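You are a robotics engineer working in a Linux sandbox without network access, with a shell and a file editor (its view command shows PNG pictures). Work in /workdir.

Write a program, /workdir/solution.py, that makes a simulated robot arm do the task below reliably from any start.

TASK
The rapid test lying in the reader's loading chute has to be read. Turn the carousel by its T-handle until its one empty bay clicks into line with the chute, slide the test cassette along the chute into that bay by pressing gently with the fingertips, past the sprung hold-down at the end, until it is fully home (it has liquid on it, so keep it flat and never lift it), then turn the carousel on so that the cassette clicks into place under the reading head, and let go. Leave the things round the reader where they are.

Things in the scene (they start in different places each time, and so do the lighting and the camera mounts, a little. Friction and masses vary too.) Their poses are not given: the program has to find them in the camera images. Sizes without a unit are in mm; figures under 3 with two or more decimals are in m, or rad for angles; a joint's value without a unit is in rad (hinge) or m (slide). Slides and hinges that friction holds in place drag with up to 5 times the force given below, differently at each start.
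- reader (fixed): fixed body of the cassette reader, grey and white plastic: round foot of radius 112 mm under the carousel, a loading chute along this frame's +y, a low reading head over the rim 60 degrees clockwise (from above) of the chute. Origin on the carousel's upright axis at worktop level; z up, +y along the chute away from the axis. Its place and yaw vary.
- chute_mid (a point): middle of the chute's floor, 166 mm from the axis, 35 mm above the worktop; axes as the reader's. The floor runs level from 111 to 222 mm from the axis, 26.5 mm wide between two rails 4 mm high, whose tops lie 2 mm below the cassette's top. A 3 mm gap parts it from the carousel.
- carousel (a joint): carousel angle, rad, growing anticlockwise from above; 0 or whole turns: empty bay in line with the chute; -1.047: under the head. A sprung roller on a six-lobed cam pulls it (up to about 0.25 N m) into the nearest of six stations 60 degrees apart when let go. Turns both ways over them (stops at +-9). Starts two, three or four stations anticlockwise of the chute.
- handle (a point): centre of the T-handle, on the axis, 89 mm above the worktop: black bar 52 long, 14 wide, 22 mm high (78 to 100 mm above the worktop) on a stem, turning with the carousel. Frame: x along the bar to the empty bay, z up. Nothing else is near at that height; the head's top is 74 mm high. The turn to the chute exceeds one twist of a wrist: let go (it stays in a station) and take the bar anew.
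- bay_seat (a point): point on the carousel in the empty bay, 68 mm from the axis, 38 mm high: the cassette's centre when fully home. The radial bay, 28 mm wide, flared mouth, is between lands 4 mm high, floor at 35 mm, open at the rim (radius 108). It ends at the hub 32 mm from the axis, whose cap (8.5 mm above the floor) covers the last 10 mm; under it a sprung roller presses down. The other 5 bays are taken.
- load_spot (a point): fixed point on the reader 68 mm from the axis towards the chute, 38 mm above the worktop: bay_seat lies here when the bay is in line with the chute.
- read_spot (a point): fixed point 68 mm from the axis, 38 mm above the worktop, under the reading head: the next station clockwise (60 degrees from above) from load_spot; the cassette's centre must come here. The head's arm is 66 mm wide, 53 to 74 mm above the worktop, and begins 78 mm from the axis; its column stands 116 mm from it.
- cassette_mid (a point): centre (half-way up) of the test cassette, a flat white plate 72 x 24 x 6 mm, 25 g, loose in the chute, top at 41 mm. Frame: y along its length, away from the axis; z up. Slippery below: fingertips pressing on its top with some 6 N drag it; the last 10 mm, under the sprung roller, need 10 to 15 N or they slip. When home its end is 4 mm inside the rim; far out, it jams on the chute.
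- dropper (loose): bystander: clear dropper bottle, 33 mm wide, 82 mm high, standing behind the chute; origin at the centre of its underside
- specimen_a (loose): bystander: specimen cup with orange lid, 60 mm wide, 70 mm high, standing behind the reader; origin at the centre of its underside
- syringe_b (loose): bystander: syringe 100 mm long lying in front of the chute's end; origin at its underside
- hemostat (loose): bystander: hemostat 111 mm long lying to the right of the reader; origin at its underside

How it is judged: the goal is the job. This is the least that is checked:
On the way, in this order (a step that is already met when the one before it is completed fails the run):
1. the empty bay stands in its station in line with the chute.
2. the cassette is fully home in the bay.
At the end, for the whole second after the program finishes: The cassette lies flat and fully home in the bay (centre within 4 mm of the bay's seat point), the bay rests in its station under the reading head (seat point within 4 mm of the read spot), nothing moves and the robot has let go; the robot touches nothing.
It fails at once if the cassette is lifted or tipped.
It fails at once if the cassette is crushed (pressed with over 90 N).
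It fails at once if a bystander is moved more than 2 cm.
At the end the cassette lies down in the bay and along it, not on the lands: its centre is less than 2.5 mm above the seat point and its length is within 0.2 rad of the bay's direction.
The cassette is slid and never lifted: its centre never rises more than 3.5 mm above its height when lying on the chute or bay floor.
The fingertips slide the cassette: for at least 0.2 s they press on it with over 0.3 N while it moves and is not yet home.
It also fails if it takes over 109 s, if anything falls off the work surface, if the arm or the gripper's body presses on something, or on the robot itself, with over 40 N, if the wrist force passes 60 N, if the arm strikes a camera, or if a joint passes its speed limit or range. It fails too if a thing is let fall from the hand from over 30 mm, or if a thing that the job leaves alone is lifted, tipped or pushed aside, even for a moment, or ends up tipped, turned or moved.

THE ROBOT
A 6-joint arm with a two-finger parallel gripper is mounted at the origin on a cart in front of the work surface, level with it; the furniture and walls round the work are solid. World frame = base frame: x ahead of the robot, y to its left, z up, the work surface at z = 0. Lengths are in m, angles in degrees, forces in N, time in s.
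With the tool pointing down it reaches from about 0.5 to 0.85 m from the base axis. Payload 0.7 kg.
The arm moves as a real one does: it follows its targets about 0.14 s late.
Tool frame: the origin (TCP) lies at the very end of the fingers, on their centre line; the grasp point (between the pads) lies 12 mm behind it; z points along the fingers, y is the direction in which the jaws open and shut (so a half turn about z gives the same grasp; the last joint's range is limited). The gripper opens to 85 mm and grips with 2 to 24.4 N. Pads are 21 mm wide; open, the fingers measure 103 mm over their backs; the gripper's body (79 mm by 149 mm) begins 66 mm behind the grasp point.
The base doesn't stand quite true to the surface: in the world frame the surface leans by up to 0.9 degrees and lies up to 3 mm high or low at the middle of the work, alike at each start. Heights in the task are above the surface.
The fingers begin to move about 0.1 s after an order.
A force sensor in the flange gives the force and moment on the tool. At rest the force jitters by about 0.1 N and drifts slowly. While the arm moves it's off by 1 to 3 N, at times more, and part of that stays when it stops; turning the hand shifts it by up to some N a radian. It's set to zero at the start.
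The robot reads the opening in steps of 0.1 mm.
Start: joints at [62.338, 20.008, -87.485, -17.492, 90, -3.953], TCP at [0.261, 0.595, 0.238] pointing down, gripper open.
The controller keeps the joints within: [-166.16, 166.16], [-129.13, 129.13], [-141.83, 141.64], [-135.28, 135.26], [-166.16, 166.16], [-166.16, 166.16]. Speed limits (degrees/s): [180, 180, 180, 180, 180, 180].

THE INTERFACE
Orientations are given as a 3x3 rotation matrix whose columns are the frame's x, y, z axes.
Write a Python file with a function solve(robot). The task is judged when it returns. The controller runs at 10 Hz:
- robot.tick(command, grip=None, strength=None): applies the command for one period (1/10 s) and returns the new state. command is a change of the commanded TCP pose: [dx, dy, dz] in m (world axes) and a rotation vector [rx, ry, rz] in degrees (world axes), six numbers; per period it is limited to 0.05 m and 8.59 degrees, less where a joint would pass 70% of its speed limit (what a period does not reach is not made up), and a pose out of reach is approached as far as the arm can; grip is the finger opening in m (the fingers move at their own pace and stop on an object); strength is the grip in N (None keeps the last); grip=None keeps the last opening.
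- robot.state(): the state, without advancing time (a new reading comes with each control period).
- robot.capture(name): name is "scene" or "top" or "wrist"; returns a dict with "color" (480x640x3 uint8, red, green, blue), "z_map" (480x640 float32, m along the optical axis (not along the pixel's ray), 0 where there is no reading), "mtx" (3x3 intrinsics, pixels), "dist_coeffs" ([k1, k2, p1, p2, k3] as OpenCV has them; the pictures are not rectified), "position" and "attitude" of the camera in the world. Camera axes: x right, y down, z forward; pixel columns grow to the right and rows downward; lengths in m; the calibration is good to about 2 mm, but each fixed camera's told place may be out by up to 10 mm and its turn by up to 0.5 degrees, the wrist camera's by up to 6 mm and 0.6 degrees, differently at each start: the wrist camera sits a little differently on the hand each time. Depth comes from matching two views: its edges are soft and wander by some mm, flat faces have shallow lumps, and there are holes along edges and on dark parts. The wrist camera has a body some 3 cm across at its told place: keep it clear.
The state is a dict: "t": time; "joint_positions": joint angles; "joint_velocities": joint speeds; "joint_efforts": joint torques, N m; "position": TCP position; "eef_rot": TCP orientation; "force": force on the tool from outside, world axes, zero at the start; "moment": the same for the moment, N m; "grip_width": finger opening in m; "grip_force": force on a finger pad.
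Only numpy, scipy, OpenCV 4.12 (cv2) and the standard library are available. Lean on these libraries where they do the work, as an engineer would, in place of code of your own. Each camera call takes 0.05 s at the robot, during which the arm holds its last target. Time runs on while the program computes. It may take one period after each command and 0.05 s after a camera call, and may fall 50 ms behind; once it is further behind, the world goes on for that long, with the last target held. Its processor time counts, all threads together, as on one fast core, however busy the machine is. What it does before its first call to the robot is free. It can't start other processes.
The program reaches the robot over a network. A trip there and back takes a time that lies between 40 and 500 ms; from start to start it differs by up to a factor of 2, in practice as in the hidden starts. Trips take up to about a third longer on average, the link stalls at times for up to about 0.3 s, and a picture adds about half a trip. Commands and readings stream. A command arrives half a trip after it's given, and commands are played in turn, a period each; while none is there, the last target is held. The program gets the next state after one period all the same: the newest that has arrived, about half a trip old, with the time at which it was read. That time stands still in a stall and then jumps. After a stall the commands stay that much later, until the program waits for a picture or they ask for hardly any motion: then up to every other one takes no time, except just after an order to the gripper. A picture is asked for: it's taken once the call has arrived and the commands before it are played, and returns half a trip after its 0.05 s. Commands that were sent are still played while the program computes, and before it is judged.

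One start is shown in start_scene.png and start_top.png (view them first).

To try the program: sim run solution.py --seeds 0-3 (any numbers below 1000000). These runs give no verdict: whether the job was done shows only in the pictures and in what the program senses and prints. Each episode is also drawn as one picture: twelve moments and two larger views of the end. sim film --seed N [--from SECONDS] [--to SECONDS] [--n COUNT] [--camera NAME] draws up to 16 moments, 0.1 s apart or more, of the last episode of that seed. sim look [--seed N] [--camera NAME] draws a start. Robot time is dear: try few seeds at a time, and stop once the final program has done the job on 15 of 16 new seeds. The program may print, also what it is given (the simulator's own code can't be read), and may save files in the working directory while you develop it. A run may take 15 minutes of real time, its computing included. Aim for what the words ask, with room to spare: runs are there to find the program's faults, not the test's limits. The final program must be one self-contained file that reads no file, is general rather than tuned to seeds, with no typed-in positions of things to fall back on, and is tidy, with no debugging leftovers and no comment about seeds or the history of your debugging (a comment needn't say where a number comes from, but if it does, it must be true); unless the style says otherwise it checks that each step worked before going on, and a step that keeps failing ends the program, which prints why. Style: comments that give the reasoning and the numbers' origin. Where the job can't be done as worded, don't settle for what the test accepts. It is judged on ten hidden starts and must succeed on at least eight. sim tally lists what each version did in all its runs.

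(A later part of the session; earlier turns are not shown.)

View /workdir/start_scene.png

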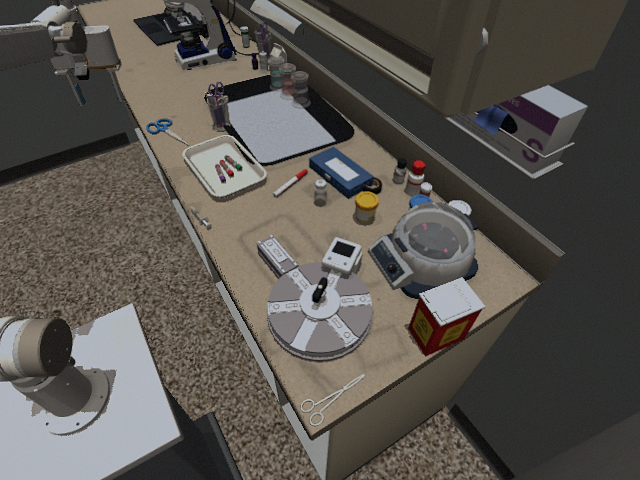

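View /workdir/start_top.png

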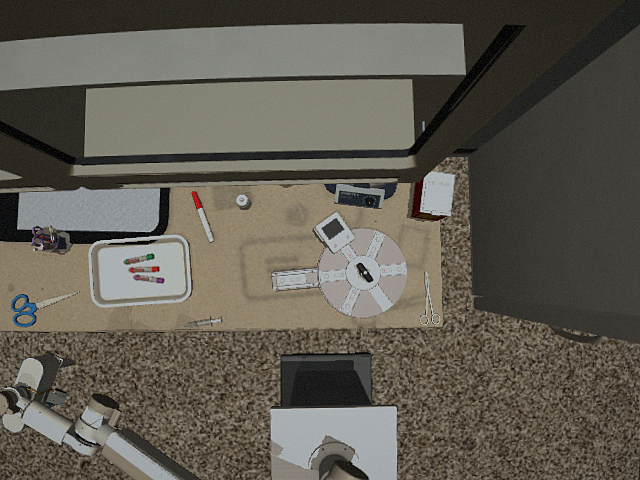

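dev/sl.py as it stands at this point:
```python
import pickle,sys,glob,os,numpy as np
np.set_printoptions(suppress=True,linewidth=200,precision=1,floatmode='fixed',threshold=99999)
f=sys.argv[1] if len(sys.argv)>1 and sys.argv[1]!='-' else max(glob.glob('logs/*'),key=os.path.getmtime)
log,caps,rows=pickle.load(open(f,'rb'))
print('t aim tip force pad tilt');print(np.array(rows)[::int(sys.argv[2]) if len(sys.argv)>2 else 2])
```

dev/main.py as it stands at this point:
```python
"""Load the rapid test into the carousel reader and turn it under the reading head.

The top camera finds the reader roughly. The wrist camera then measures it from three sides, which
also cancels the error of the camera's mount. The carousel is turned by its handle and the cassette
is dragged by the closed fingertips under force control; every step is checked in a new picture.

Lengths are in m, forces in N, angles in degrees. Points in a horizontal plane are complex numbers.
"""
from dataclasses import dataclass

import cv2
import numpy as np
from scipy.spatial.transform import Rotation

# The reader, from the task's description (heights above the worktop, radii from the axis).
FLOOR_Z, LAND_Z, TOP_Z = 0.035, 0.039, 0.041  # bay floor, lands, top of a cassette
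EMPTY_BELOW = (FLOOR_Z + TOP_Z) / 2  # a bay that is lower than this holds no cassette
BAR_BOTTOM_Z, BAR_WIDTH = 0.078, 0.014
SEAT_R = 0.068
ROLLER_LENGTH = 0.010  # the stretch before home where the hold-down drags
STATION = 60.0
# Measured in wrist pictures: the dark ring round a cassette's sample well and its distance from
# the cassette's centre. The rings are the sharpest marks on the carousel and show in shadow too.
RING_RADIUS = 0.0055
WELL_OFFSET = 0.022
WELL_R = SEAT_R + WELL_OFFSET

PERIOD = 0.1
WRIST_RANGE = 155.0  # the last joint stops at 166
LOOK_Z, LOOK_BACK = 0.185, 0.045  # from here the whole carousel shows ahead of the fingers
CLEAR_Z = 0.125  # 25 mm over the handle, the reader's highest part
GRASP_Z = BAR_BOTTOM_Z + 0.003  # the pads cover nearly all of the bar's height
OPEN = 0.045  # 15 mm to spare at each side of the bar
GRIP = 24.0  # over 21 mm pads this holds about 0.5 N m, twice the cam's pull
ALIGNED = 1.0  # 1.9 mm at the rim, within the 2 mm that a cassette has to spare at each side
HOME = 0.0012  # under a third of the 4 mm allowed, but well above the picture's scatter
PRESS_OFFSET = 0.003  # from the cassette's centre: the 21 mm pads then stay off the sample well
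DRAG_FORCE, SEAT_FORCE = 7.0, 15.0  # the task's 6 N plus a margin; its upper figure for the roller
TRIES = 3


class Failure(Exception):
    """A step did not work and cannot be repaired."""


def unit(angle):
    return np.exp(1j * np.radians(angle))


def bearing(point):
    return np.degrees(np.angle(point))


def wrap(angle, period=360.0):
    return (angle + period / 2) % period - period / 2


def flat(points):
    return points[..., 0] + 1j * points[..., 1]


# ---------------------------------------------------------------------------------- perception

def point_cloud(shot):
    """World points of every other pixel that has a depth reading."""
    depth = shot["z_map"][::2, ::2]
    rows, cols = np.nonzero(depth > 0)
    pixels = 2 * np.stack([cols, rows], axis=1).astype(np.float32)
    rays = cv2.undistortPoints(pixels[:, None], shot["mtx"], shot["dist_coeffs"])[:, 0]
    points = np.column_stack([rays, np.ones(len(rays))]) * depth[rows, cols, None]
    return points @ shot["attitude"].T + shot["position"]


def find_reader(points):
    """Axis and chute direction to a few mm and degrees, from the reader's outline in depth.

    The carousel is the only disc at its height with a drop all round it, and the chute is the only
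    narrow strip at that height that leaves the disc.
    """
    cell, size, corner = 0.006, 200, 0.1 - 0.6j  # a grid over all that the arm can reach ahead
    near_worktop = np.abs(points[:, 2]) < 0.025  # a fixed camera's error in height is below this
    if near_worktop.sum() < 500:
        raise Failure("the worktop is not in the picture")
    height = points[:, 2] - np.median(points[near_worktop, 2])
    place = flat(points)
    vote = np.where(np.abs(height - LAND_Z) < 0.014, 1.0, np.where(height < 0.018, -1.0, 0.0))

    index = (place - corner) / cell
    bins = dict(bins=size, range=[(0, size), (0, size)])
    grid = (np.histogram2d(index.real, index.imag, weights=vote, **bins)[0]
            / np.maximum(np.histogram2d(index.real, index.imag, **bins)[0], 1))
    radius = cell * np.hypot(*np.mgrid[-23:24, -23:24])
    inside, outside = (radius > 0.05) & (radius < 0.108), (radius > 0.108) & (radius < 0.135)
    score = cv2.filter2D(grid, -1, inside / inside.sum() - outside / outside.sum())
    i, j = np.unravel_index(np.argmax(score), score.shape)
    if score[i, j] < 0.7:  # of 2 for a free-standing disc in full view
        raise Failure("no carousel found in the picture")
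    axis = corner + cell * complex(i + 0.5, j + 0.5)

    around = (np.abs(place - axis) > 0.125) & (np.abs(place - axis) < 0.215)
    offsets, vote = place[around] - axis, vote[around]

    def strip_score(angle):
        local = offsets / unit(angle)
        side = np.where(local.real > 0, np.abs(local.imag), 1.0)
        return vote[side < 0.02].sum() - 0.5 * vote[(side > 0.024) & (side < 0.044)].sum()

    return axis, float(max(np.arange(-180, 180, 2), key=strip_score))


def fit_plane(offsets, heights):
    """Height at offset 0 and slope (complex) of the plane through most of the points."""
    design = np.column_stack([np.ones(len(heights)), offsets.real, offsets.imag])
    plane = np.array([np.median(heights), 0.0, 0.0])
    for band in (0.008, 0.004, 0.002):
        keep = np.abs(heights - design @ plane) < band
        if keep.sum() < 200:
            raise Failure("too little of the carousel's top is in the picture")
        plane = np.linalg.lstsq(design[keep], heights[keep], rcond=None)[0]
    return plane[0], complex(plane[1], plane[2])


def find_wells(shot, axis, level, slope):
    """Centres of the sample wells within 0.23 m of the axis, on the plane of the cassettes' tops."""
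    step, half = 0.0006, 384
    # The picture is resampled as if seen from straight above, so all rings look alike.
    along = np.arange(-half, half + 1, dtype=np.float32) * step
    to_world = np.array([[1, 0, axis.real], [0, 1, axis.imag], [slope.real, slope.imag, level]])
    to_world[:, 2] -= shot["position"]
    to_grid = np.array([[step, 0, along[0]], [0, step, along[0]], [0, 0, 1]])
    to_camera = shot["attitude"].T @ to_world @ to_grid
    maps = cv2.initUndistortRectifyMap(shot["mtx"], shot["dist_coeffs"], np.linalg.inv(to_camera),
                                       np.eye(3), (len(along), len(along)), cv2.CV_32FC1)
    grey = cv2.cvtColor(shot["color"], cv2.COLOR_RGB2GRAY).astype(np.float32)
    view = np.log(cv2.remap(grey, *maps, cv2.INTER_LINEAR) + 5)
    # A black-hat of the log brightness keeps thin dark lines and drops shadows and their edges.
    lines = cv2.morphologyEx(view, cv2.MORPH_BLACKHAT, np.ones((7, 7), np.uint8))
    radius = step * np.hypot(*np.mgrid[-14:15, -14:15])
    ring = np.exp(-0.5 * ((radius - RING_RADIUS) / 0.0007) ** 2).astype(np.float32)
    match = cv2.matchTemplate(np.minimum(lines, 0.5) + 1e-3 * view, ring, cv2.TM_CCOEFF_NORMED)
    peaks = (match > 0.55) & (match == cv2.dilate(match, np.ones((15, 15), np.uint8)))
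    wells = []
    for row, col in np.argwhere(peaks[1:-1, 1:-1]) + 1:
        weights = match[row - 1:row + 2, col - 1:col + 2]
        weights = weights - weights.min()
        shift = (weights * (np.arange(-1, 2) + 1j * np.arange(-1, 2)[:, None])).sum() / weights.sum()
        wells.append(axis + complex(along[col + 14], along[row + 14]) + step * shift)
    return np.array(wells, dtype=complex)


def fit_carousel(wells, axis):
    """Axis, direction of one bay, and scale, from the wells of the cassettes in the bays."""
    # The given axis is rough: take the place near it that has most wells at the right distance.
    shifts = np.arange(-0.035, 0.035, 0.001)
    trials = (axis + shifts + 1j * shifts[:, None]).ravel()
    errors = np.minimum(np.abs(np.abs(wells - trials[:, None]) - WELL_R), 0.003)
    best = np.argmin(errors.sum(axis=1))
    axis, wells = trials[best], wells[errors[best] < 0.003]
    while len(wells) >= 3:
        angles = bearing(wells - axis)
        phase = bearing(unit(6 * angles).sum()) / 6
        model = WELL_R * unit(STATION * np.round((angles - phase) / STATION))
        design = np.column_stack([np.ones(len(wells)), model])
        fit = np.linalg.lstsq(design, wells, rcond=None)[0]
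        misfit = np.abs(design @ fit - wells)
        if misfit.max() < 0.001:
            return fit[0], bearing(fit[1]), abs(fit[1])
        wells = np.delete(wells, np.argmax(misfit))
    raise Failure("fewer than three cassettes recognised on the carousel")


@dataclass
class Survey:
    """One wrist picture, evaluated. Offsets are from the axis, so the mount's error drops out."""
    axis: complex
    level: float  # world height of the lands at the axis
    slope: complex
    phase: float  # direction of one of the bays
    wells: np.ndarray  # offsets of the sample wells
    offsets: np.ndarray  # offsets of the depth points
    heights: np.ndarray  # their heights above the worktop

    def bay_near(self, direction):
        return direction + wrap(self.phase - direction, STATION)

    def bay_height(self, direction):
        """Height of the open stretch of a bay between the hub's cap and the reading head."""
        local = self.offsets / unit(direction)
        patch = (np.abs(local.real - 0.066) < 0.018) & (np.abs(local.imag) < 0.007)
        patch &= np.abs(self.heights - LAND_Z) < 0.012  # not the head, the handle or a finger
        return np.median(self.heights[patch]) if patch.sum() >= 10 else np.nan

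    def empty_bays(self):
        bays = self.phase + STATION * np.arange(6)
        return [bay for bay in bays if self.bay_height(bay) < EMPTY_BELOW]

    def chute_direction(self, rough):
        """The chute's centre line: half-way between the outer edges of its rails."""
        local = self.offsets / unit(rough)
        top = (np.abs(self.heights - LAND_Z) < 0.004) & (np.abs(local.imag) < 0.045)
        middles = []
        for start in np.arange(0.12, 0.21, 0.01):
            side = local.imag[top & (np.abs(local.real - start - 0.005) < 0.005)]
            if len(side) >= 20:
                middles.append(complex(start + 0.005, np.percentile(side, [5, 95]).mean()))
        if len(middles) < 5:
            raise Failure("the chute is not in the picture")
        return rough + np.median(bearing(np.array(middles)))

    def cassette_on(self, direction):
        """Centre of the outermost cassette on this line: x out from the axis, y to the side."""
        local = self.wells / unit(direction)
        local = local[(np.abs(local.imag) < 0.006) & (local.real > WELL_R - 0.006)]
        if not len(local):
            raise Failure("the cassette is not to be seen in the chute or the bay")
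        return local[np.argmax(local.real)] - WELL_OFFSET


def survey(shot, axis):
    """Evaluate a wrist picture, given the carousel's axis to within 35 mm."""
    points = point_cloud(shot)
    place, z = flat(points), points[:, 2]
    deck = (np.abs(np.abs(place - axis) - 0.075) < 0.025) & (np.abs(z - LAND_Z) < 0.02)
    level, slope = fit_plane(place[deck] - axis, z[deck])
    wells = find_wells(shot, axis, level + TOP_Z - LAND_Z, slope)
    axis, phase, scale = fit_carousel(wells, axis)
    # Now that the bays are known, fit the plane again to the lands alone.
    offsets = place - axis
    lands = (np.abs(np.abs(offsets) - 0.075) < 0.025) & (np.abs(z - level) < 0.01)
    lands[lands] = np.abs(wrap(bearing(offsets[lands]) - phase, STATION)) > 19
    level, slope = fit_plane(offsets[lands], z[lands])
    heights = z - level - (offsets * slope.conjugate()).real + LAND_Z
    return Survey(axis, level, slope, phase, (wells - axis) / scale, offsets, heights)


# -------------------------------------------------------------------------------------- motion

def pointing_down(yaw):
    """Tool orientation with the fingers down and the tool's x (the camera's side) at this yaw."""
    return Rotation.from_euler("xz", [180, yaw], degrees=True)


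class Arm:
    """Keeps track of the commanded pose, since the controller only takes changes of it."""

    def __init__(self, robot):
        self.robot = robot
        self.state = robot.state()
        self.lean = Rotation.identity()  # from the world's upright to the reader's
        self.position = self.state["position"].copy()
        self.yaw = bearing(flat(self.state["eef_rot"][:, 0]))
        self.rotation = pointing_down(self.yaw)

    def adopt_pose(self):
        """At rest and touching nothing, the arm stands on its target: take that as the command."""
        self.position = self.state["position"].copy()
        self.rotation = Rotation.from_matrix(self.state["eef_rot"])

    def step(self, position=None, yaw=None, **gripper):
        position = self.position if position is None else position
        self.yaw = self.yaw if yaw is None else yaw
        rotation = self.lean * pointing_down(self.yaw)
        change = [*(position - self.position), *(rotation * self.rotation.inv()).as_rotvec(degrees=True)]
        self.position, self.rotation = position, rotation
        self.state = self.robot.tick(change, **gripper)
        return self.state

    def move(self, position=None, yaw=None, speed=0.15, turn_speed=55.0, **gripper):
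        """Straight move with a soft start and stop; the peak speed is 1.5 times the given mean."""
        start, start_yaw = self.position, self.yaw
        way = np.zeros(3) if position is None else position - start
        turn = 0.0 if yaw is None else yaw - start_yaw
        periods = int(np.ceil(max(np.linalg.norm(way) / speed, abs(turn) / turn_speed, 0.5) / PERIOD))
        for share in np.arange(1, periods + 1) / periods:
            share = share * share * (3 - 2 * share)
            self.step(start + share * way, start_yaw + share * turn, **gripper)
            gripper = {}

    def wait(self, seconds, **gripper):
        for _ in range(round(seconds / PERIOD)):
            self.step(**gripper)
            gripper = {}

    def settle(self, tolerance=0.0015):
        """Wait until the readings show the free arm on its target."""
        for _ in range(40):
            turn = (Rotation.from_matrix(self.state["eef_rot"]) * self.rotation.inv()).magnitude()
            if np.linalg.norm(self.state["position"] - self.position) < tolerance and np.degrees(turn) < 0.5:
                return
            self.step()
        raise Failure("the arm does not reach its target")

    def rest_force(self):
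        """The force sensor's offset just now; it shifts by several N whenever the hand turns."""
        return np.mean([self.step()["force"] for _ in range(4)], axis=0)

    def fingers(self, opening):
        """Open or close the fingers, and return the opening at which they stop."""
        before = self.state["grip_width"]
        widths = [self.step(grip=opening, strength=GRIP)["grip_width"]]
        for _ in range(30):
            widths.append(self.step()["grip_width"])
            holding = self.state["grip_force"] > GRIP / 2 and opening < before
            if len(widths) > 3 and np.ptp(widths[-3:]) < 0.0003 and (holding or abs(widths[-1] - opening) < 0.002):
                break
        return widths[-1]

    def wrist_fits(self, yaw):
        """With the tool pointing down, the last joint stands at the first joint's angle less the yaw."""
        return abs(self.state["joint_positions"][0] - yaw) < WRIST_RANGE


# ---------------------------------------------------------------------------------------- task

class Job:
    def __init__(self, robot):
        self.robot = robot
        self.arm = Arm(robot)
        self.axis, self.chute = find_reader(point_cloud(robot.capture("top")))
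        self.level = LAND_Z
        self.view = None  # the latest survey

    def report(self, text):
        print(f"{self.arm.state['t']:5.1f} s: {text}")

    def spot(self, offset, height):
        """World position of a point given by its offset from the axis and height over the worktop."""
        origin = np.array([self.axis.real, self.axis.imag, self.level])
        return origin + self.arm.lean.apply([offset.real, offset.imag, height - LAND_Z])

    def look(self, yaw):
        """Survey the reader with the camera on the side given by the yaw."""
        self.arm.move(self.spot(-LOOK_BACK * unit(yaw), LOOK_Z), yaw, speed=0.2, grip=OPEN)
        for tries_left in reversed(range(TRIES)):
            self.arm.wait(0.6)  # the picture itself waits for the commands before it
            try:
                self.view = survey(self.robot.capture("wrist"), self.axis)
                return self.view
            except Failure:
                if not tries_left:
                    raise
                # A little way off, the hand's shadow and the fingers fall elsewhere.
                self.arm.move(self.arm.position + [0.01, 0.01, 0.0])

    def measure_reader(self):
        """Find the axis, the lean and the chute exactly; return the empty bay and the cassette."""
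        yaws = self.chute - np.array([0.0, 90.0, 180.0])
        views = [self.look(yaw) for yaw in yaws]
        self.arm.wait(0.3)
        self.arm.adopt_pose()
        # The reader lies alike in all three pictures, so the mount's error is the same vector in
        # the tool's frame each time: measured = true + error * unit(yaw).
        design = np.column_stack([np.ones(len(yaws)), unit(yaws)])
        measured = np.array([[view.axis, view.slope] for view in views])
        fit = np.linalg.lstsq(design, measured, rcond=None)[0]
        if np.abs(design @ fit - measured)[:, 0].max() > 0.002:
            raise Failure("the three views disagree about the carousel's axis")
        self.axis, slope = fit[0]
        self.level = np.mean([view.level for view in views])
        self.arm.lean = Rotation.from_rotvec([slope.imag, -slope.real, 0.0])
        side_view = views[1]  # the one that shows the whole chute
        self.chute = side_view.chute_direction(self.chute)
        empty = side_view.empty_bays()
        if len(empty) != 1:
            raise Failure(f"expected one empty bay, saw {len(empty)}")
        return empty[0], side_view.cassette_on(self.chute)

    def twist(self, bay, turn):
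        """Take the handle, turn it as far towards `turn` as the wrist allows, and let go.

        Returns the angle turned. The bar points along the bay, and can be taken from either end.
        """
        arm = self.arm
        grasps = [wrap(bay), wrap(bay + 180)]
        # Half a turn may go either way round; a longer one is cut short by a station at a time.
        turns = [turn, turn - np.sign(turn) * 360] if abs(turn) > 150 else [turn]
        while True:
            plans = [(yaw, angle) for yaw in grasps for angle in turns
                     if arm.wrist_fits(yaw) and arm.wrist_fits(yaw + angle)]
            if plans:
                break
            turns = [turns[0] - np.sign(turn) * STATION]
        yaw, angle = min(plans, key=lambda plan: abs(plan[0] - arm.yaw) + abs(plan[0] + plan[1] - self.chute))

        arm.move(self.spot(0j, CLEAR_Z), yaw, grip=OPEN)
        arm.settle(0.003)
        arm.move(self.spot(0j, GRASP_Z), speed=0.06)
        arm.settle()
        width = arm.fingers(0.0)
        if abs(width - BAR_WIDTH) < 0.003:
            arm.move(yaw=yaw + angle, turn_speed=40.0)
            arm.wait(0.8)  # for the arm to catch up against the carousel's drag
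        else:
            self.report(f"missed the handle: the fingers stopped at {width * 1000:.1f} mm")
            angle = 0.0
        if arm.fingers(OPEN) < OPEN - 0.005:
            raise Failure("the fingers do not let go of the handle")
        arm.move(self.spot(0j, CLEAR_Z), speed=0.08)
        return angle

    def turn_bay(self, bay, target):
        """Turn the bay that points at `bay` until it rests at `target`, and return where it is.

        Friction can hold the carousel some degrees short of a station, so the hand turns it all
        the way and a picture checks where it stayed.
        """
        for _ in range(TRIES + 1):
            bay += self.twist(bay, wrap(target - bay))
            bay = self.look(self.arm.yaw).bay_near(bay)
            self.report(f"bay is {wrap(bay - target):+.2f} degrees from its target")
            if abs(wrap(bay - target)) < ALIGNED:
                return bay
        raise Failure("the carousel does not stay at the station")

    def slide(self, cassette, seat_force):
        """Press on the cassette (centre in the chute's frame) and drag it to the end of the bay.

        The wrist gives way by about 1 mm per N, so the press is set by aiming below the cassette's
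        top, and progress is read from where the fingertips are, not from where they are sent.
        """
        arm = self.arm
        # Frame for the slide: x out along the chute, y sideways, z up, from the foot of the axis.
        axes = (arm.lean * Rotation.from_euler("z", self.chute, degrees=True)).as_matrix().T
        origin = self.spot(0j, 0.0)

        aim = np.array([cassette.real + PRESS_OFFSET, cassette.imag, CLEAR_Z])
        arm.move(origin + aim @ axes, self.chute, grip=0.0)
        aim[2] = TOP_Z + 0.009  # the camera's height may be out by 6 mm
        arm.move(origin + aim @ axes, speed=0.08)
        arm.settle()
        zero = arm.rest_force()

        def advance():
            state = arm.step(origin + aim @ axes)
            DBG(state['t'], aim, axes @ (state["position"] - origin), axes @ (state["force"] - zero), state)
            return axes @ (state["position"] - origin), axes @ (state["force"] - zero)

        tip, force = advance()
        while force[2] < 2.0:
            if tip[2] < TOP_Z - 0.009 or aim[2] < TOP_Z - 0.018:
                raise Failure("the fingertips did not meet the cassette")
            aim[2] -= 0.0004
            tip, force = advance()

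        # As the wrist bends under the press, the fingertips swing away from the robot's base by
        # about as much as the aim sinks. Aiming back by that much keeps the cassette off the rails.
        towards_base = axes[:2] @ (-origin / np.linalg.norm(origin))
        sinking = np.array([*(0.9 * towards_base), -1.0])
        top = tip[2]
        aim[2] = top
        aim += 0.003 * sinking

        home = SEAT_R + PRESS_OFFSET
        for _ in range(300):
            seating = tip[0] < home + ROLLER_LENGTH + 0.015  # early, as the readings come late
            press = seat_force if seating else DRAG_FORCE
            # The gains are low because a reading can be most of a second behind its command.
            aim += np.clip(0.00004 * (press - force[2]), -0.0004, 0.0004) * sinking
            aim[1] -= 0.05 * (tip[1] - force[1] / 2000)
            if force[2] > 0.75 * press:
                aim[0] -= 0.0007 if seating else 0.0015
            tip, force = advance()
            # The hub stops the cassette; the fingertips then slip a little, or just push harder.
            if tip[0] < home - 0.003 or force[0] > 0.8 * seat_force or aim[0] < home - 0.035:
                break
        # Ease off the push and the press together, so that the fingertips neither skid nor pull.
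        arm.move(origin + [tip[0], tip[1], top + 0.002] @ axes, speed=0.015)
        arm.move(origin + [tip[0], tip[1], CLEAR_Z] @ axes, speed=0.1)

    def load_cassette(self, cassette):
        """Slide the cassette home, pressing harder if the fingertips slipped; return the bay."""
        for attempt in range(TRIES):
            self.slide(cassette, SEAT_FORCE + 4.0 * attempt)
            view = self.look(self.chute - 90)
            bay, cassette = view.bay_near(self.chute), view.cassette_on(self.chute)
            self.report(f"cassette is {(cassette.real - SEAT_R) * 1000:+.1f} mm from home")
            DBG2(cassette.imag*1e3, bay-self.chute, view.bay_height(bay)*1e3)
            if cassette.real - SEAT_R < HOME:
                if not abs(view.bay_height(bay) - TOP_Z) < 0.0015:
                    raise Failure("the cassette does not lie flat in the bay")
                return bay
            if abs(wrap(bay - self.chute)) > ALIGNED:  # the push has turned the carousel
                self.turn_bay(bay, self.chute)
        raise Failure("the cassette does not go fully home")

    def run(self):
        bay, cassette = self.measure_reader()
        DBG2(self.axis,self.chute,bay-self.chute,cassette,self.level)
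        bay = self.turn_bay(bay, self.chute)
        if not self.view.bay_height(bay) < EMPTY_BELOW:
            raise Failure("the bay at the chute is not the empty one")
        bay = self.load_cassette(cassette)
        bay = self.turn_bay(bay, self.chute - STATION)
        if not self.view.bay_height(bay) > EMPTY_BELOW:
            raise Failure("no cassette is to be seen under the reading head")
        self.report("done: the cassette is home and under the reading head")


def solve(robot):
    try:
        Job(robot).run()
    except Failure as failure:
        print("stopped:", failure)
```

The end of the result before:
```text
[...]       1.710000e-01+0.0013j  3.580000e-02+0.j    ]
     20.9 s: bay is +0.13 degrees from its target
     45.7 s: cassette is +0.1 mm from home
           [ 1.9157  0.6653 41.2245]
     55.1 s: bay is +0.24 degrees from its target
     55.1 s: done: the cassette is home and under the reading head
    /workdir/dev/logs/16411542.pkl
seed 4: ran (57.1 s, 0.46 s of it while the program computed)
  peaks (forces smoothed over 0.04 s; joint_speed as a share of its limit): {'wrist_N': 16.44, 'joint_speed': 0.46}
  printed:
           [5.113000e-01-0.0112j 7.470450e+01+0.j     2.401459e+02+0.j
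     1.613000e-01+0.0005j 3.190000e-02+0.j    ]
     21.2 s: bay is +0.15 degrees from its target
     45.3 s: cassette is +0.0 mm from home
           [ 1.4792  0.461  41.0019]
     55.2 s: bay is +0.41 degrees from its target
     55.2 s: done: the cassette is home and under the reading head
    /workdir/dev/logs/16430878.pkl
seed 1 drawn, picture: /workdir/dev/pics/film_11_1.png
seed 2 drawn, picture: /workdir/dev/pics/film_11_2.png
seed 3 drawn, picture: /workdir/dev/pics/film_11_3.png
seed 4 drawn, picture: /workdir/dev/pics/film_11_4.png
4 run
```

```bash
cd /workdir/dev; python3 sl.py logs/16418840.pkl 4 | tail -45; python3 sl.py logs/16414552.pkl 4 | tail -45; cat > fz.py <<'E'
import pickle,sys,numpy as np
np.set_printoptions(suppress=True,linewidth=200,precision=1,floatmode='fixed')
log,caps,rows=pickle.load(open(sys.argv[1],'rb'))
t0=rows[-1][0]
for c,k,s in log:
    if t0-.3<s['t']<t0+2.6: print('%.1f'%s['t'],s['position']*1e3,s['force'],s['grip_force']*2,s['grip_width']*1e3)
E
python3 fz.py logs/16414552.pkl
```

```text
t aim tip force pad tilt
[[ 25.4 166.9   0.9  50.0 167.0   0.8  50.2   0.1   0.2   0.0   0.0   0.4   0.2]
 [ 25.9 166.9   0.9  48.4 167.0   0.9  49.8  -0.0  -0.2  -0.0   0.0   0.4   0.2]
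 [ 26.2 166.9   0.9  46.8 167.0   1.0  48.3  -0.0  -0.2   0.1   0.0   0.4   0.2]
 [ 26.6 166.9   0.9  45.2 167.0   0.9  46.8  -0.5   0.3   0.1   0.0   0.4   0.2]
 [ 27.0 166.9   0.9  43.6 167.0   0.9  45.3  -0.2   0.7   0.2   0.0   0.4   0.2]
 [ 27.4 166.9   0.9  42.0 167.0   0.9  43.7  -0.1   0.6   0.2   0.0   0.4   0.2]
 [ 27.9 167.0   4.0  40.1 167.2  -0.2  43.4  -0.4   1.7   5.0   4.6   0.6   0.2]
 [ 28.2 162.5   4.3  39.9 167.3  -0.3  43.4   0.8  -1.5   6.0   5.7   1.0   0.3]
 [ 28.6 156.5   4.2  39.9 166.5   0.0  43.4   2.4  -1.0   9.0   8.8   1.1   0.8]
 [ 29.0 150.5   3.8  40.3 161.6   0.2  43.4   2.8   0.4   8.7   9.1   1.1   0.8]
 [ 29.4 144.5   3.6  40.6 155.1   0.1  43.4   2.8   0.2   9.1   8.7   1.0   0.8]
 [ 29.8 138.5   3.3  40.9 149.3  -0.0  43.4   2.7   0.4   7.9   8.4   1.0   0.8]
 [ 30.2 132.5   3.2  41.0 142.8  -0.1  43.4   2.9   0.1   8.2   8.1   0.9   0.7]
 [ 30.6 126.5   3.1  41.2 136.8  -0.1  43.4   2.4   1.0   7.8   7.9   0.9   0.7]
 [ 31.1 120.5   3.1  41.3 131.6  -0.1  43.4   2.3   0.0   7.4   7.7   0.9   0.7]
 [ 31.4 114.5   3.0  41.4 126.8  -0.1  43.3   2.8   0.2   7.8   7.7   0.9   0.7]
 [ 31.9 108.5   3.0  41.5 120.1  -0.1  43.3   3.1  -0.0   7.1   7.5   0.9   0.7]
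 [ 32.2 102.5   3.0  41.5 114.5  -0.1  43.3   2.6   0.2   7.4   7.4   0.9   0.7]
 [ 32.6  96.5   3.0  41.6 107.9  -0.1  43.3   2.2   0.8   7.0   7.3   0.8   0.6]
 [ 33.0  90.5   3.1  41.6 101.9  -0.0  43.2   2.6   0.2   7.7   7.2   0.8   0.6]
 [ 33.5  84.5   3.0  41.7  95.7   0.1  43.2   2.3   0.2   6.9   7.1   0.8   0.6]
 [ 33.9  84.5   4.2  40.4  89.7   0.1  43.2   2.3   0.8   7.1   7.2   0.8   0.6]
 [ 34.2  84.5   5.3  39.2  89.0   0.1  43.2   1.9  -0.8   7.2   7.4   1.0   0.6]
 [ 34.7  84.6   6.3  38.0  88.8   0.3  43.2   2.2  -1.0   7.5   8.0   1.2   0.6]
 [ 35.0  84.6   7.2  36.8  88.7   0.4  43.2   1.9  -0.8   7.7   8.4   1.4   0.6]
 [ 35.4  84.6   8.0  35.6  88.7   0.6  43.2   1.8  -1.5   8.0   8.5   1.6   0.6]
 [ 35.9  84.7   8.7  34.6  88.6   0.6  43.2   1.7  -0.8  11.0  11.1   1.7   0.6]
 [ 36.2  82.6   9.0  34.1  88.6   0.5  43.1   1.6   1.8  13.4  13.9   2.0   0.6]
 [ 36.7  79.8   9.3  34.0  88.6   0.5  43.2   2.9   2.6  14.4  14.6   2.1   0.9]
 [ 37.0  77.0   9.6  33.7  86.7   0.1  43.2   3.9   0.1  12.9  12.6   2.2   1.0]
 [ 37.5  74.2   9.9  33.4  84.0  -0.1  43.2   4.2   0.4  13.5  13.4   2.3   1.0]
 [ 37.8  71.4  10.1  33.2  81.9  -0.1  43.0   3.8  -0.2  14.1  13.4   2.3   1.0]
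 [ 38.2  68.6  10.2  33.1  80.9  -0.1  43.0   5.4   1.1  15.3  15.1   2.4   1.4]
 [ 38.6  65.8  10.3  33.2  80.7  -0.2  43.0   6.4   1.0  15.8  16.1   2.4   1.8]
 [ 39.0  63.0  10.3  33.3  77.1  -0.5  43.0   6.3   0.8  16.3  16.4   2.5   1.7]
 [ 39.4  60.2  10.3  33.5  74.5  -0.5  43.0   6.0   0.1  15.8  16.0   2.5   1.6]
 [ 39.8  57.4  10.3  33.6  71.2  -0.5  43.0   6.0   0.8  15.1  15.6   2.5   1.6]
 [ 40.2  54.6  10.5  33.6  70.6  -0.4  43.0   7.8  -0.1  14.9  14.9   2.5   2.0]
 [ 40.6  51.8  10.6  33.5  68.8  -0.3  43.0   8.4  -0.1  14.9  15.2   2.5   2.1]]
t aim tip force pad tilt
[[ 25.1 161.8   0.3  50.0 161.9   0.3  50.1   0.1  -0.5   0.2   0.0   0.4   0.2]
 [ 25.5 161.8   0.3  48.4 161.9   0.3  49.6   0.2  -0.1   0.1   0.0   0.4   0.2]
 [ 25.9 161.8   0.3  46.8 161.9   0.3  48.0   0.3  -0.0  -0.1   0.0   0.4   0.2]
 [ 26.3 161.8   0.3  45.2 161.9   0.3  46.4  -0.1  -0.1  -0.2   0.0   0.4   0.2]
 [ 26.7 161.8   0.3  43.6 161.9   0.3  44.8  -0.2   0.1   0.3   0.0   0.4   0.2]
 [ 27.1 161.8   0.3  42.0 161.9   0.3  43.3  -0.1   0.2  -0.1   0.0   0.4   0.2]
 [ 27.5 161.8   0.3  40.4 161.9   0.3  41.8  -0.1   0.5  -0.4   0.0   0.4   0.2]
 [ 27.9 161.8   0.3  38.8 161.9   0.3  40.2   0.2   0.1   0.0   0.0   0.4   0.2]
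 [ 28.3 162.6   3.3  36.7 161.8  -0.9  39.9  -0.2   1.2   5.2   5.3   0.6   0.2]
 [ 28.7 159.6   3.7  36.5 161.8  -0.6  40.0   0.1  -1.5   5.4   5.8   1.0   0.2]
 [ 29.1 153.7   3.8  36.3 161.8  -0.6  39.9   1.7  -1.1   7.5   7.8   1.1   0.6]
 [ 29.5 147.6   3.6  36.6 158.3  -0.7  39.9   3.2   0.9  10.6  10.6   1.1   1.0]
 [ 29.9 141.4   3.4  37.3 153.1  -1.0  39.9   3.8   1.7  11.3  11.7   1.1   1.1]
 [ 30.3 135.3   3.2  37.8 146.4  -0.9  39.9   3.2   0.4   9.4   9.8   1.0   1.0]
 [ 30.7 129.2   3.1  38.2 139.6  -0.7  39.9   3.1  -0.1   8.5   8.7   0.9   0.9]
 [ 31.1 123.2   3.0  38.4 133.3  -0.5  39.9   2.6  -0.1   7.8   8.4   0.9   0.8]
 [ 31.5 117.1   3.0  38.6 127.3  -0.4  39.9   2.3   0.1   8.4   8.3   0.9   0.8]
 [ 31.9 111.1   2.9  38.8 120.9  -0.2  39.9   2.7   0.3   7.9   8.3   0.8   0.8]
 [ 32.3 105.0   2.8  39.0 115.2   0.0  39.9   1.9   0.3   8.7   8.5   0.8   0.8]
 [ 32.7  99.0   2.6  39.2 109.1   0.3  39.8   2.3   0.6   9.0   8.9   0.8   0.8]
 [ 33.1  92.9   2.2  39.6 103.4   0.7  39.8   2.5   0.8   9.0   9.1   0.8   0.8]
 [ 33.5  86.9   1.9  39.8  97.1   0.9  39.8   2.1  -0.3   6.5   7.0   0.7   0.8]
 [ 33.9  85.6   2.6  38.7  90.7   1.3  39.8   1.6   0.0   5.3   5.7   0.6   0.7]
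 [ 34.3  86.0   3.6  37.2  89.6   1.2  39.7   1.7   0.9   6.3   6.1   0.6   0.6]
 [ 34.7  86.3   4.7  35.9  89.2   0.8  39.7   1.5   2.5   9.4   9.2   0.9   0.5]
 [ 35.1  85.7   5.5  35.2  89.2   0.8  39.7   1.7   3.3  11.8  11.7   1.1   0.5]
 [ 35.5  83.1   6.1  34.7  89.0   0.5  39.7   2.3   2.1  11.7  11.5   1.3   0.6]
 [ 35.9  82.5   6.7  34.0  86.8   0.1  39.7   2.7   0.8  10.8  10.4   1.4   0.7]
 [ 36.3  80.5   7.3  33.4  86.7   0.1  39.7   2.9   1.1  12.2  12.0   1.5   0.7]
 [ 36.7  77.8   7.7  33.0  84.6  -0.1  39.7   2.3   0.3  12.6  12.3   1.7   0.8]
 [ 37.1  75.1   8.1  32.6  82.5  -0.1  39.6   3.4   0.2  13.0  12.7   1.8   0.9]
 [ 37.5  72.4   8.5  32.3  80.9  -0.1  39.5   4.8   1.0  14.1  14.3   1.8   1.1]
 [ 37.9  69.6   8.7  32.3  80.6  -0.2  39.5   6.5   2.6  15.7  16.0   1.9   1.5]
 [ 38.3  66.9   9.0  32.1  76.8  -0.4  39.6   4.8  -0.6  12.9  13.2   2.1   1.4]
 [ 38.7  64.1   9.3  31.9  74.8  -0.4  39.6   5.6  -0.1  13.2  13.2   2.1   1.4]
 [ 38.9  61.4   9.5  31.7  72.7  -0.3  39.6   5.4   0.3  13.8  13.9   2.2   1.4]
 [ 39.5  58.6   9.7  31.6  70.0  -0.2  39.6   6.1   1.1  14.8  15.0   2.2   1.4]
 [ 39.9  55.7   9.7  31.8  69.8  -0.3  39.6   8.2   2.2  16.6  16.9   2.2   1.8]
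 [ 40.3  52.9   9.7  32.1  68.1  -0.3  39.6   7.7   0.3  15.3  15.3   2.3   2.0]]
40.2 [476.9  -2.9  37.3] [-1.6 10.3 17.8] 17.401574858525564 0.44699999999999995
40.3 [477.1  -4.1  37.3] [ 0.2  9.4 15.5] 15.34812409476329 0.44699999999999995
40.4 [477.1  -4.3  37.3] [-0.0 10.6 16.5] 16.101520454148837 0.44699999999999995
40.5 [477.1  -4.7  37.3] [ 0.5 11.1 15.3] 15.415385496537226 0.44699999999999995
40.6 [477.2  -5.7  37.3] [ 0.6 10.3 15.8] 15.87393803299122 0.44699999999999995
40.7 [477.2  -6.7  37.3] [ 0.7  9.5 15.4] 15.130110293503773 0.44699999999999995
40.8 [477.2  -7.8  37.3] [ 1.0  9.8 15.0] 14.989269616671663 0.44699999999999995
40.9 [477.2  -7.9  37.3] [ 0.2 10.0 15.8] 15.432619774432803 0.44699999999999995
41.0 [477.3  -7.9  37.3] [-0.1  9.8 16.6] 16.297383202230982 0.44699999999999995
41.1 [477.3  -7.9  37.2] [-1.0 10.2 17.4] 17.450119590471875 0.44699999999999995
41.2 [477.3  -7.9  37.2] [-0.7  9.1 16.3] 16.211677459457107 0.44699999999999995
41.3 [477.3  -7.9  37.2] [ 0.7  8.3 14.4] 13.874999317058894 0.44699999999999995
41.4 [477.3  -7.8  37.3] [ 1.4  7.0 12.8] 11.876346490307697 0.44699999999999995
41.5 [477.2  -7.8  37.2] [ 2.6  5.7 11.2] 9.88921837611997 0.44699999999999995
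41.6 [477.1  -7.8  37.3] [3.7 4.5 7.8] 7.257717701010256 0.44699999999999995
41.7 [476.8  -7.9  37.2] [3.3 3.2 6.6] 6.093497902297713 0.44699999999999995
41.8 [476.6  -7.9  37.2] [3.7 2.1 5.9] 5.26774237768322 0.44699999999999995
41.9 [476.2  -7.9  37.2] [3.4 0.9 5.1] 4.694487003694121 0.44699999999999995
42.0 [475.7  -7.8  37.3] [3.3 1.7 4.2] 3.838069169305527 0.44699999999999995
42.1 [475.2  -7.7  37.3] [2.7 1.2 3.2] 2.8253516494078212 0.44699999999999995
42.2 [473.3  -6.9  37.4] [1.4 1.1 0.6] 0.08849262030139471 0.44699999999999995
42.3 [473.1  -3.9  41.6] [1.6 1.3 0.5] 0.0 0.44699999999999995
42.4 [474.6  -3.1  51.4] [ 0.9  1.8 -0.3] 0.0 0.44699999999999995
42.5 [475.1  -2.8  63.2] [ 1.7  0.9 -0.6] 0.0 0.44699999999999995
42.6 [475.2  -2.7  74.0] [1.3 2.4 0.5] 0.0 0.44699999999999995
42.7 [475.2  -2.6  89.6] [1.4 1.2 0.0] 0.0 0.44699999999999995
42.8 [475.3  -2.6 101.9] [ 1.5  1.0 -0.7] 0.0 0.44699999999999995
42.9 [475.3  -2.5 111.9] [ 1.0  2.0 -0.1] 0.0 0.44699999999999995
```

```bash
cd /workdir/dev; python3 - <<'E'
s=open('main.py').read()
s=s.replace('''        arm.move(origin + [tip[0], tip[1], top + 0.002] @ axes, speed=0.015)
''','''        # The wrist unbends ahead of the aim, towards the base, so the aim ends a little beyond.
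        arm.move(origin + [*(tip[:2] - 0.003 * towards_base), top + 0.003] @ axes, speed=0.015)
''')
s=s.replace("tip[0] < home - 0.003","tip[0] < home - 0.004")
a=s.index('        grasps = ['); b=s.index('        arm.move(self.spot(0j, CLEAR_Z), yaw, grip=OPEN)')
s=s[:a]+'''        # Half a turn may go either way round, or else be done in two parts.
        sign = np.sign(turn)
        for angle in [turn] if abs(turn) < 150 else [turn, turn - sign * 360, turn - sign * STATION]:
            grasps = [yaw for yaw in (wrap(bay), wrap(bay + 180))
                      if arm.wrist_fits(yaw) and arm.wrist_fits(yaw + angle)]
            if grasps:
                break
        else:
            raise Failure("the wrist cannot make the turn")
        yaw = min(grasps, key=lambda grasp: abs(grasp - arm.yaw))

'''+s[b:]
open('main.py','w').write(s)
E
cat > chk.py <<'E'
import pickle,sys,glob,numpy as np
np.set_printoptions(suppress=True,linewidth=200,precision=2,floatmode='fixed')
for f in sys.argv[1:]:
    log,caps,rows=pickle.load(open(f,'rb'))
    C=np.cumsum([c[:3] for c,k,s in log],0)+[.2613,.5953,.2385]
    T=np.array([s['t'] for c,k,s in log]);P=np.array([s['position'] for c,k,s in log])
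    # first tick after the third wrist picture that moves again
    i=np.argmax((T>caps[3][2]['t'])&(np.abs(np.array([c for c,k,s in log])).sum(1)>1e-6))
    F=np.array([s['force'] for c,k,s in log]);R=np.array([s['eef_rot'] for c,k,s in log]);g=np.array([s['grip_force'] for c,k,s in log]);w=np.array([s['grip_width'] for c,k,s in log])
    free=P[:,2]>.12
    b=np.linalg.lstsq((R[free]-R[0]).reshape(-1,3),F[free].ravel(),rcond=None)[0]
    E=F-(R-R[0])@b; hold=(g>20)&(w>.01)
    rows=np.array(rows); on=rows[:,10]>3
    J=np.array([s['joint_positions'] for c,k,s in log])
    print(f[5:],'adopt',(P[i-1]-C[i-1])*1e3,'turnF',np.abs(E[hold]).max(0),'wmax %.1f'%(w[hold].max()*1e3),'bias %.1f'%np.abs(rows[:,9]-rows[:,10]).max(),'Fmax',np.abs(rows[on,7:10]).max(0),'j3 %.0f j6 %.0f'%(J[:,2].min(),abs(J[:,5]).max()),'lag %.2f'%np.median([-s['t']+0 for n,c,s in caps[:1]]))
E
python3 chk.py logs/*; cat main.py dbg.py > x.py; sim run x.py --seeds 5-8 | grep -v picture;  python3 chk.py $(ls -t logs/*|head -4)
```

```text
16234546.pkl adopt [ 0.02 -0.19 -0.07] turnF [4.32 1.61 4.81] wmax 13.9 bias 0.7 Fmax [ 7.74  3.77 15.51] j3 -125 j6 100 lag -0.23
16411542.pkl adopt [ 0.04 -0.19 -0.05] turnF [6.58 1.95 6.82] wmax 13.9 bias 1.0 Fmax [ 8.67  3.95 16.84] j3 -128 j6 109 lag -0.36
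16414552.pkl adopt [ 0.05 -0.19 -0.04] turnF [5.45 2.89 7.36] wmax 14.0 bias 0.7 Fmax [ 8.97  3.37 17.75] j3 -132 j6 115 lag -0.31
16418840.pkl adopt [ 0.01 -0.19 -0.08] turnF [4.54 1.80 5.78] wmax 13.9 bias 0.9 Fmax [ 8.94  2.90 16.44] j3 -127 j6 102 lag -0.27
16430878.pkl adopt [ 0.00 -0.17 -0.07] turnF [6.12 1.76 7.04] wmax 14.0 bias 1.1 Fmax [ 6.84  2.50 15.63] j3 -125 j6 105 lag -0.40
seed 5: ran (54.68 s, 0.66 s of it while the program computed)
  peaks (forces smoothed over 0.04 s; joint_speed as a share of its limit): {'wrist_N': 18.64, 'joint_speed': 0.49}
  printed:
           [ 4.62800e-01-0.0052j  9.69094e+01+0.j     -1.19481e+02+0.j
      1.68100e-01+0.0009j  3.31000e-02+0.j    ]
     20.4 s: bay is -0.08 degrees from its target
     43.6 s: cassette is +0.0 mm from home
           [ 1.378   0.3182 40.7662]
     53.0 s: bay is +0.27 degrees from its target
     53.0 s: done: the cassette is home and under the reading head
    /workdir/dev/logs/16710753.pkl
seed 6: ran (59.31 s, 0.29 s of it while the program computed)
  peaks (forces smoothed over 0.04 s; joint_speed as a share of its limit): {'wrist_N': 16.25, 'joint_speed': 0.48}
  printed:
           [4.834000e-01+0.0044j 7.761070e+01+0.j     2.401865e+02+0.j
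     1.698000e-01+0.0003j 4.000000e-02+0.j    ]
     20.9 s: bay is +0.10 degrees from its target
     47.6 s: cassette is +0.1 mm from home
           [ 0.9701  0.2528 41.039 ]
     57.4 s: bay is +0.17 degrees from its target
     57.4 s: done: the cassette is home and under the reading head
    /workdir/dev/logs/16733926.pkl
seed 7: ran (57.89 s, 0.97 s of it while the program computed)
  peaks (forces smoothed over 0.04 s; joint_speed as a share of its limit): {'wrist_N': 19.66, 'joint_speed': 0.47}
  printed:
           [ 5.139000e-01-0.0511j  8.983980e+01+0.j     -1.138287e+02+0.j
      1.540000e-01+0.001j   3.470000e-02+0.j    ]
     22.0 s: bay is +0.12 degrees from its target
     46.1 s: cassette is -0.0 mm from home
           [ 1.1667  0.3447 40.9498]
     56.0 s: bay is +0.44 degrees from its target
     56.0 s: done: the cassette is home and under the reading head
    /workdir/dev/logs/16708374.pkl
seed 8: ran (58.68 s, 0.46 s of it while the program computed)
  peaks (forces smoothed over 0.04 s; joint_speed as a share of its limit): {'wrist_N': 17.81, 'joint_speed': 0.47}
  printed:
           [4.775000e-01+0.053j  9.428620e+01+0.j     1.184808e+02+0.j
     1.616000e-01+0.0008j 3.780000e-02+0.j    ]
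     21.1 s: bay is +0.19 degrees from its target
     47.6 s: cassette is +0.0 mm from home
           [ 1.2202  0.3902 40.9186]
     56.9 s: bay is +0.31 degrees from its target
     56.9 s: done: the cassette is home and under the reading head
    /workdir/dev/logs/16733130.pkl
4 run
16733926.pkl adopt [ 0.04 -0.15 -0.04] turnF [10.22  1.57 10.83] wmax 13.9 bias 1.0 Fmax [ 7.95  3.76 15.66] j3 -128 j6 102 lag -0.23
16733130.pkl adopt [ 0.05 -0.17 -0.05] turnF [5.84 2.08 6.78] wmax 14.0 bias 1.7 Fmax [ 8.38  3.29 15.48] j3 -130 j6 149 lag -0.36
16710753.pkl adopt [ 0.01  0.18 -0.04] turnF [ 9.95  2.53 11.91] wmax 13.9 bias 0.7 Fmax [ 8.54  2.30 16.87] j3 -135 j6 140 lag -0.47
16708374.pkl adopt [ 0.02 -0.28 -0.07] turnF [2.45 1.48 3.12] wmax 14.0 bias 1.5 Fmax [ 8.72  3.61 17.09] j3 -126 j6 142 lag -0.94
```

```bash
cd /workdir/dev; python3 - <<'E'
s=open('main.py').read()
s=s.replace('''        self.arm.move(self.spot(-LOOK_BACK * unit(yaw), LOOK_Z), yaw, speed=0.2, grip=OPEN)
''','''        place = self.spot(-LOOK_BACK * unit(yaw), LOOK_Z)
        place[:2] *= max(1.0, MIN_REACH / np.linalg.norm(place[:2]))
        self.arm.move(place, yaw, speed=0.2, grip=OPEN)
''')
s=s.replace("LOOK_Z, LOOK_BACK =","MIN_REACH = 0.42  # here the elbow is still some 7 degrees short of its stop\nLOOK_Z, LOOK_BACK =")
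s=s.replace("        self.arm.wait(0.3)\n        self.arm.adopt_pose()","        self.arm.wait(0.3)\n        self.arm.adopt_pose()  # the first reading was not the first target: the arm sags at the start")
open('main.py','w').write(s)
E
cat > fault.py <<'E'
_tw=Job.twist; _sl=Job.slide; n=[0,0]
def tw(s,bay,turn):
    n[0]+=1
    return _tw(s,bay,turn-5*np.sign(turn) if n[0]==1 else turn)
def sl(s,c,f):
    n[1]+=1
    return _sl(s,c,6.0 if n[1]==1 else f)
Job.twist=tw; Job.slide=sl
E
cat main.py dbg.py fault.py > xf.py; sim run xf.py --seeds 7,5 | grep -v picture;  python3 chk.py $(ls -t logs/*|head -2)
python3 - <<'E'
import pickle,numpy as np
np.set_printoptions(suppress=True,linewidth=200,precision=1,floatmode='fixed')
log,caps,rows=pickle.load(open('logs/16733926.pkl','rb'))
F=np.array([s['force'] for c,k,s in log]);R=np.array([s['eef_rot'] for c,k,s in log]);P=np.array([s['position'] for c,k,s in log]);free=P[:,2]>.12
b=np.linalg.lstsq((R[free]-R[0]).reshape(-1,3),F[free].ravel(),rcond=None)[0];E=F-(R-R[0])@b
for i,(c,k,s) in enumerate(log):
    if .01<s['grip_width']<.03 and P[i,2]<.1 and i%3==0: print('%.1f'%s['t'],P[i]*1e3,'%.0f'%np.degrees(np.arctan2(R[i,1,0],R[i,0,0])),E[i])
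E
```

```text
seed 7: ran (79.61 s, 0.12 s of it while the program computed)
  peaks (forces smoothed over 0.04 s; joint_speed as a share of its limit): {'wrist_N': 22.94, 'joint_speed': 0.47}
  printed:
           [ 5.139000e-01-0.0511j  8.993140e+01+0.j     -1.139226e+02+0.j
      1.539000e-01+0.0007j  3.470000e-02+0.j    ]
     21.2 s: bay is -4.71 degrees from its target
     28.8 s: bay is +0.10 degrees from its target
     48.6 s: cassette is +10.2 mm from home
           [ 0.6969  0.149  41.0898]
     67.9 s: cassette is +0.0 mm from home
           [-9.47300e-01 -1.38000e-02  4.10341e+01]
     77.7 s: bay is +0.47 degrees from its target
     77.7 s: done: the cassette is home and under the reading head
    /workdir/dev/logs/17124594.pkl
seed 5: ran (74.5 s, 0.09 s of it while the program computed)
  peaks (forces smoothed over 0.04 s; joint_speed as a share of its limit): {'wrist_N': 23.02, 'joint_speed': 0.49}
  printed:
           [ 4.628000e-01-0.0052j  9.691750e+01+0.j     -1.195224e+02+0.j
      1.683000e-01+0.0009j  3.310000e-02+0.j    ]
     19.7 s: bay is -5.11 degrees from its target
     26.7 s: bay is -0.11 degrees from its target
     46.4 s: cassette is +10.0 mm from home
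           [ 2.0867  0.0944 40.8772]
     63.4 s: cassette is +0.0 mm from home
           [ 0.5145  0.2093 40.8285]
     72.7 s: bay is +0.29 degrees from its target
     72.7 s: done: the cassette is home and under the reading head
    /workdir/dev/logs/17096834.pkl
2 run
17124594.pkl adopt [ 0.06 -0.18 -0.04] turnF [3.44 2.01 3.91] wmax 14.0 bias 1.1 Fmax [10.02  3.35 20.52] j3 -126 j6 106 lag -0.35
17096834.pkl adopt [ 0.01  0.19 -0.05] turnF [ 9.23  1.92 11.33] wmax 14.0 bias 1.7 Fmax [ 9.81  3.52 19.62] j3 -135 j6 140 lag -0.12
14.0 [483.2   4.1  82.1] -42 [ 0.0 -0.6  0.4]
14.3 [483.3   4.3  82.1] -42 [ 1.0  0.4 -0.8]
14.6 [483.3   4.3  82.1] -42 [ 1.3  0.3 -0.5]
14.9 [483.3   4.3  82.1] -42 [ 0.7  0.6 -0.2]
15.2 [483.3   4.3  82.0] -39 [0.6 0.6 0.9]
15.5 [483.3   4.4  82.1] -30 [ 0.4  0.7 -0.2]
15.8 [483.3   4.5  82.1] -17 [ 2.3  0.1 -1.7]
16.1 [483.4   4.5  82.1] -3 [1.5 0.5 0.3]
16.4 [483.4   4.6  82.1] 17 [ 2.2  0.6 -0.2]
16.7 [483.3   4.8  82.0] 34 [ 0.3 -0.1  0.7]
17.1 [483.3   4.8  82.0] 51 [-1.2 -0.3  1.6]
17.4 [483.2   4.9  82.0] 65 [-1.9  0.5  1.9]
17.6 [483.1   4.9  82.0] 74 [-3.1 -0.0  2.7]
17.9 [483.1   4.9  82.0] 77 [-2.9 -0.1  3.2]
18.2 [483.1   4.9  82.0] 78 [-3.3 -0.3  3.2]
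18.6 [483.1   4.9  82.0] 78 [-3.3 -0.0  4.0]
52.1 [482.9   4.1  82.0] 78 [-1.7  1.0  1.5]
52.5 [483.0   4.1  82.0] 78 [-3.4 -0.0  4.4]
52.8 [483.0   4.1  82.0] 77 [-3.6  0.3  3.9]
53.1 [482.9   4.2  82.0] 67 [-4.9  0.4  5.6]
53.4 [482.8   4.2  82.0] 52 [-7.4  0.5  7.5]
53.7 [482.8   4.3  82.0] 36 [-9.1  0.8  9.9]
54.0 [482.7   4.4  81.9] 23 [-8.6  0.9  9.9]
54.3 [482.7   4.4  82.0] 18 [-10.2   1.3  10.5]
54.6 [482.7   4.4  81.9] 18 [-9.9  1.0 10.4]
54.9 [482.7   4.4  82.0] 18 [-9.9  0.8 10.5]
55.2 [482.8   2.2  81.5] 17 [ 0.0 -0.5  0.3]
```

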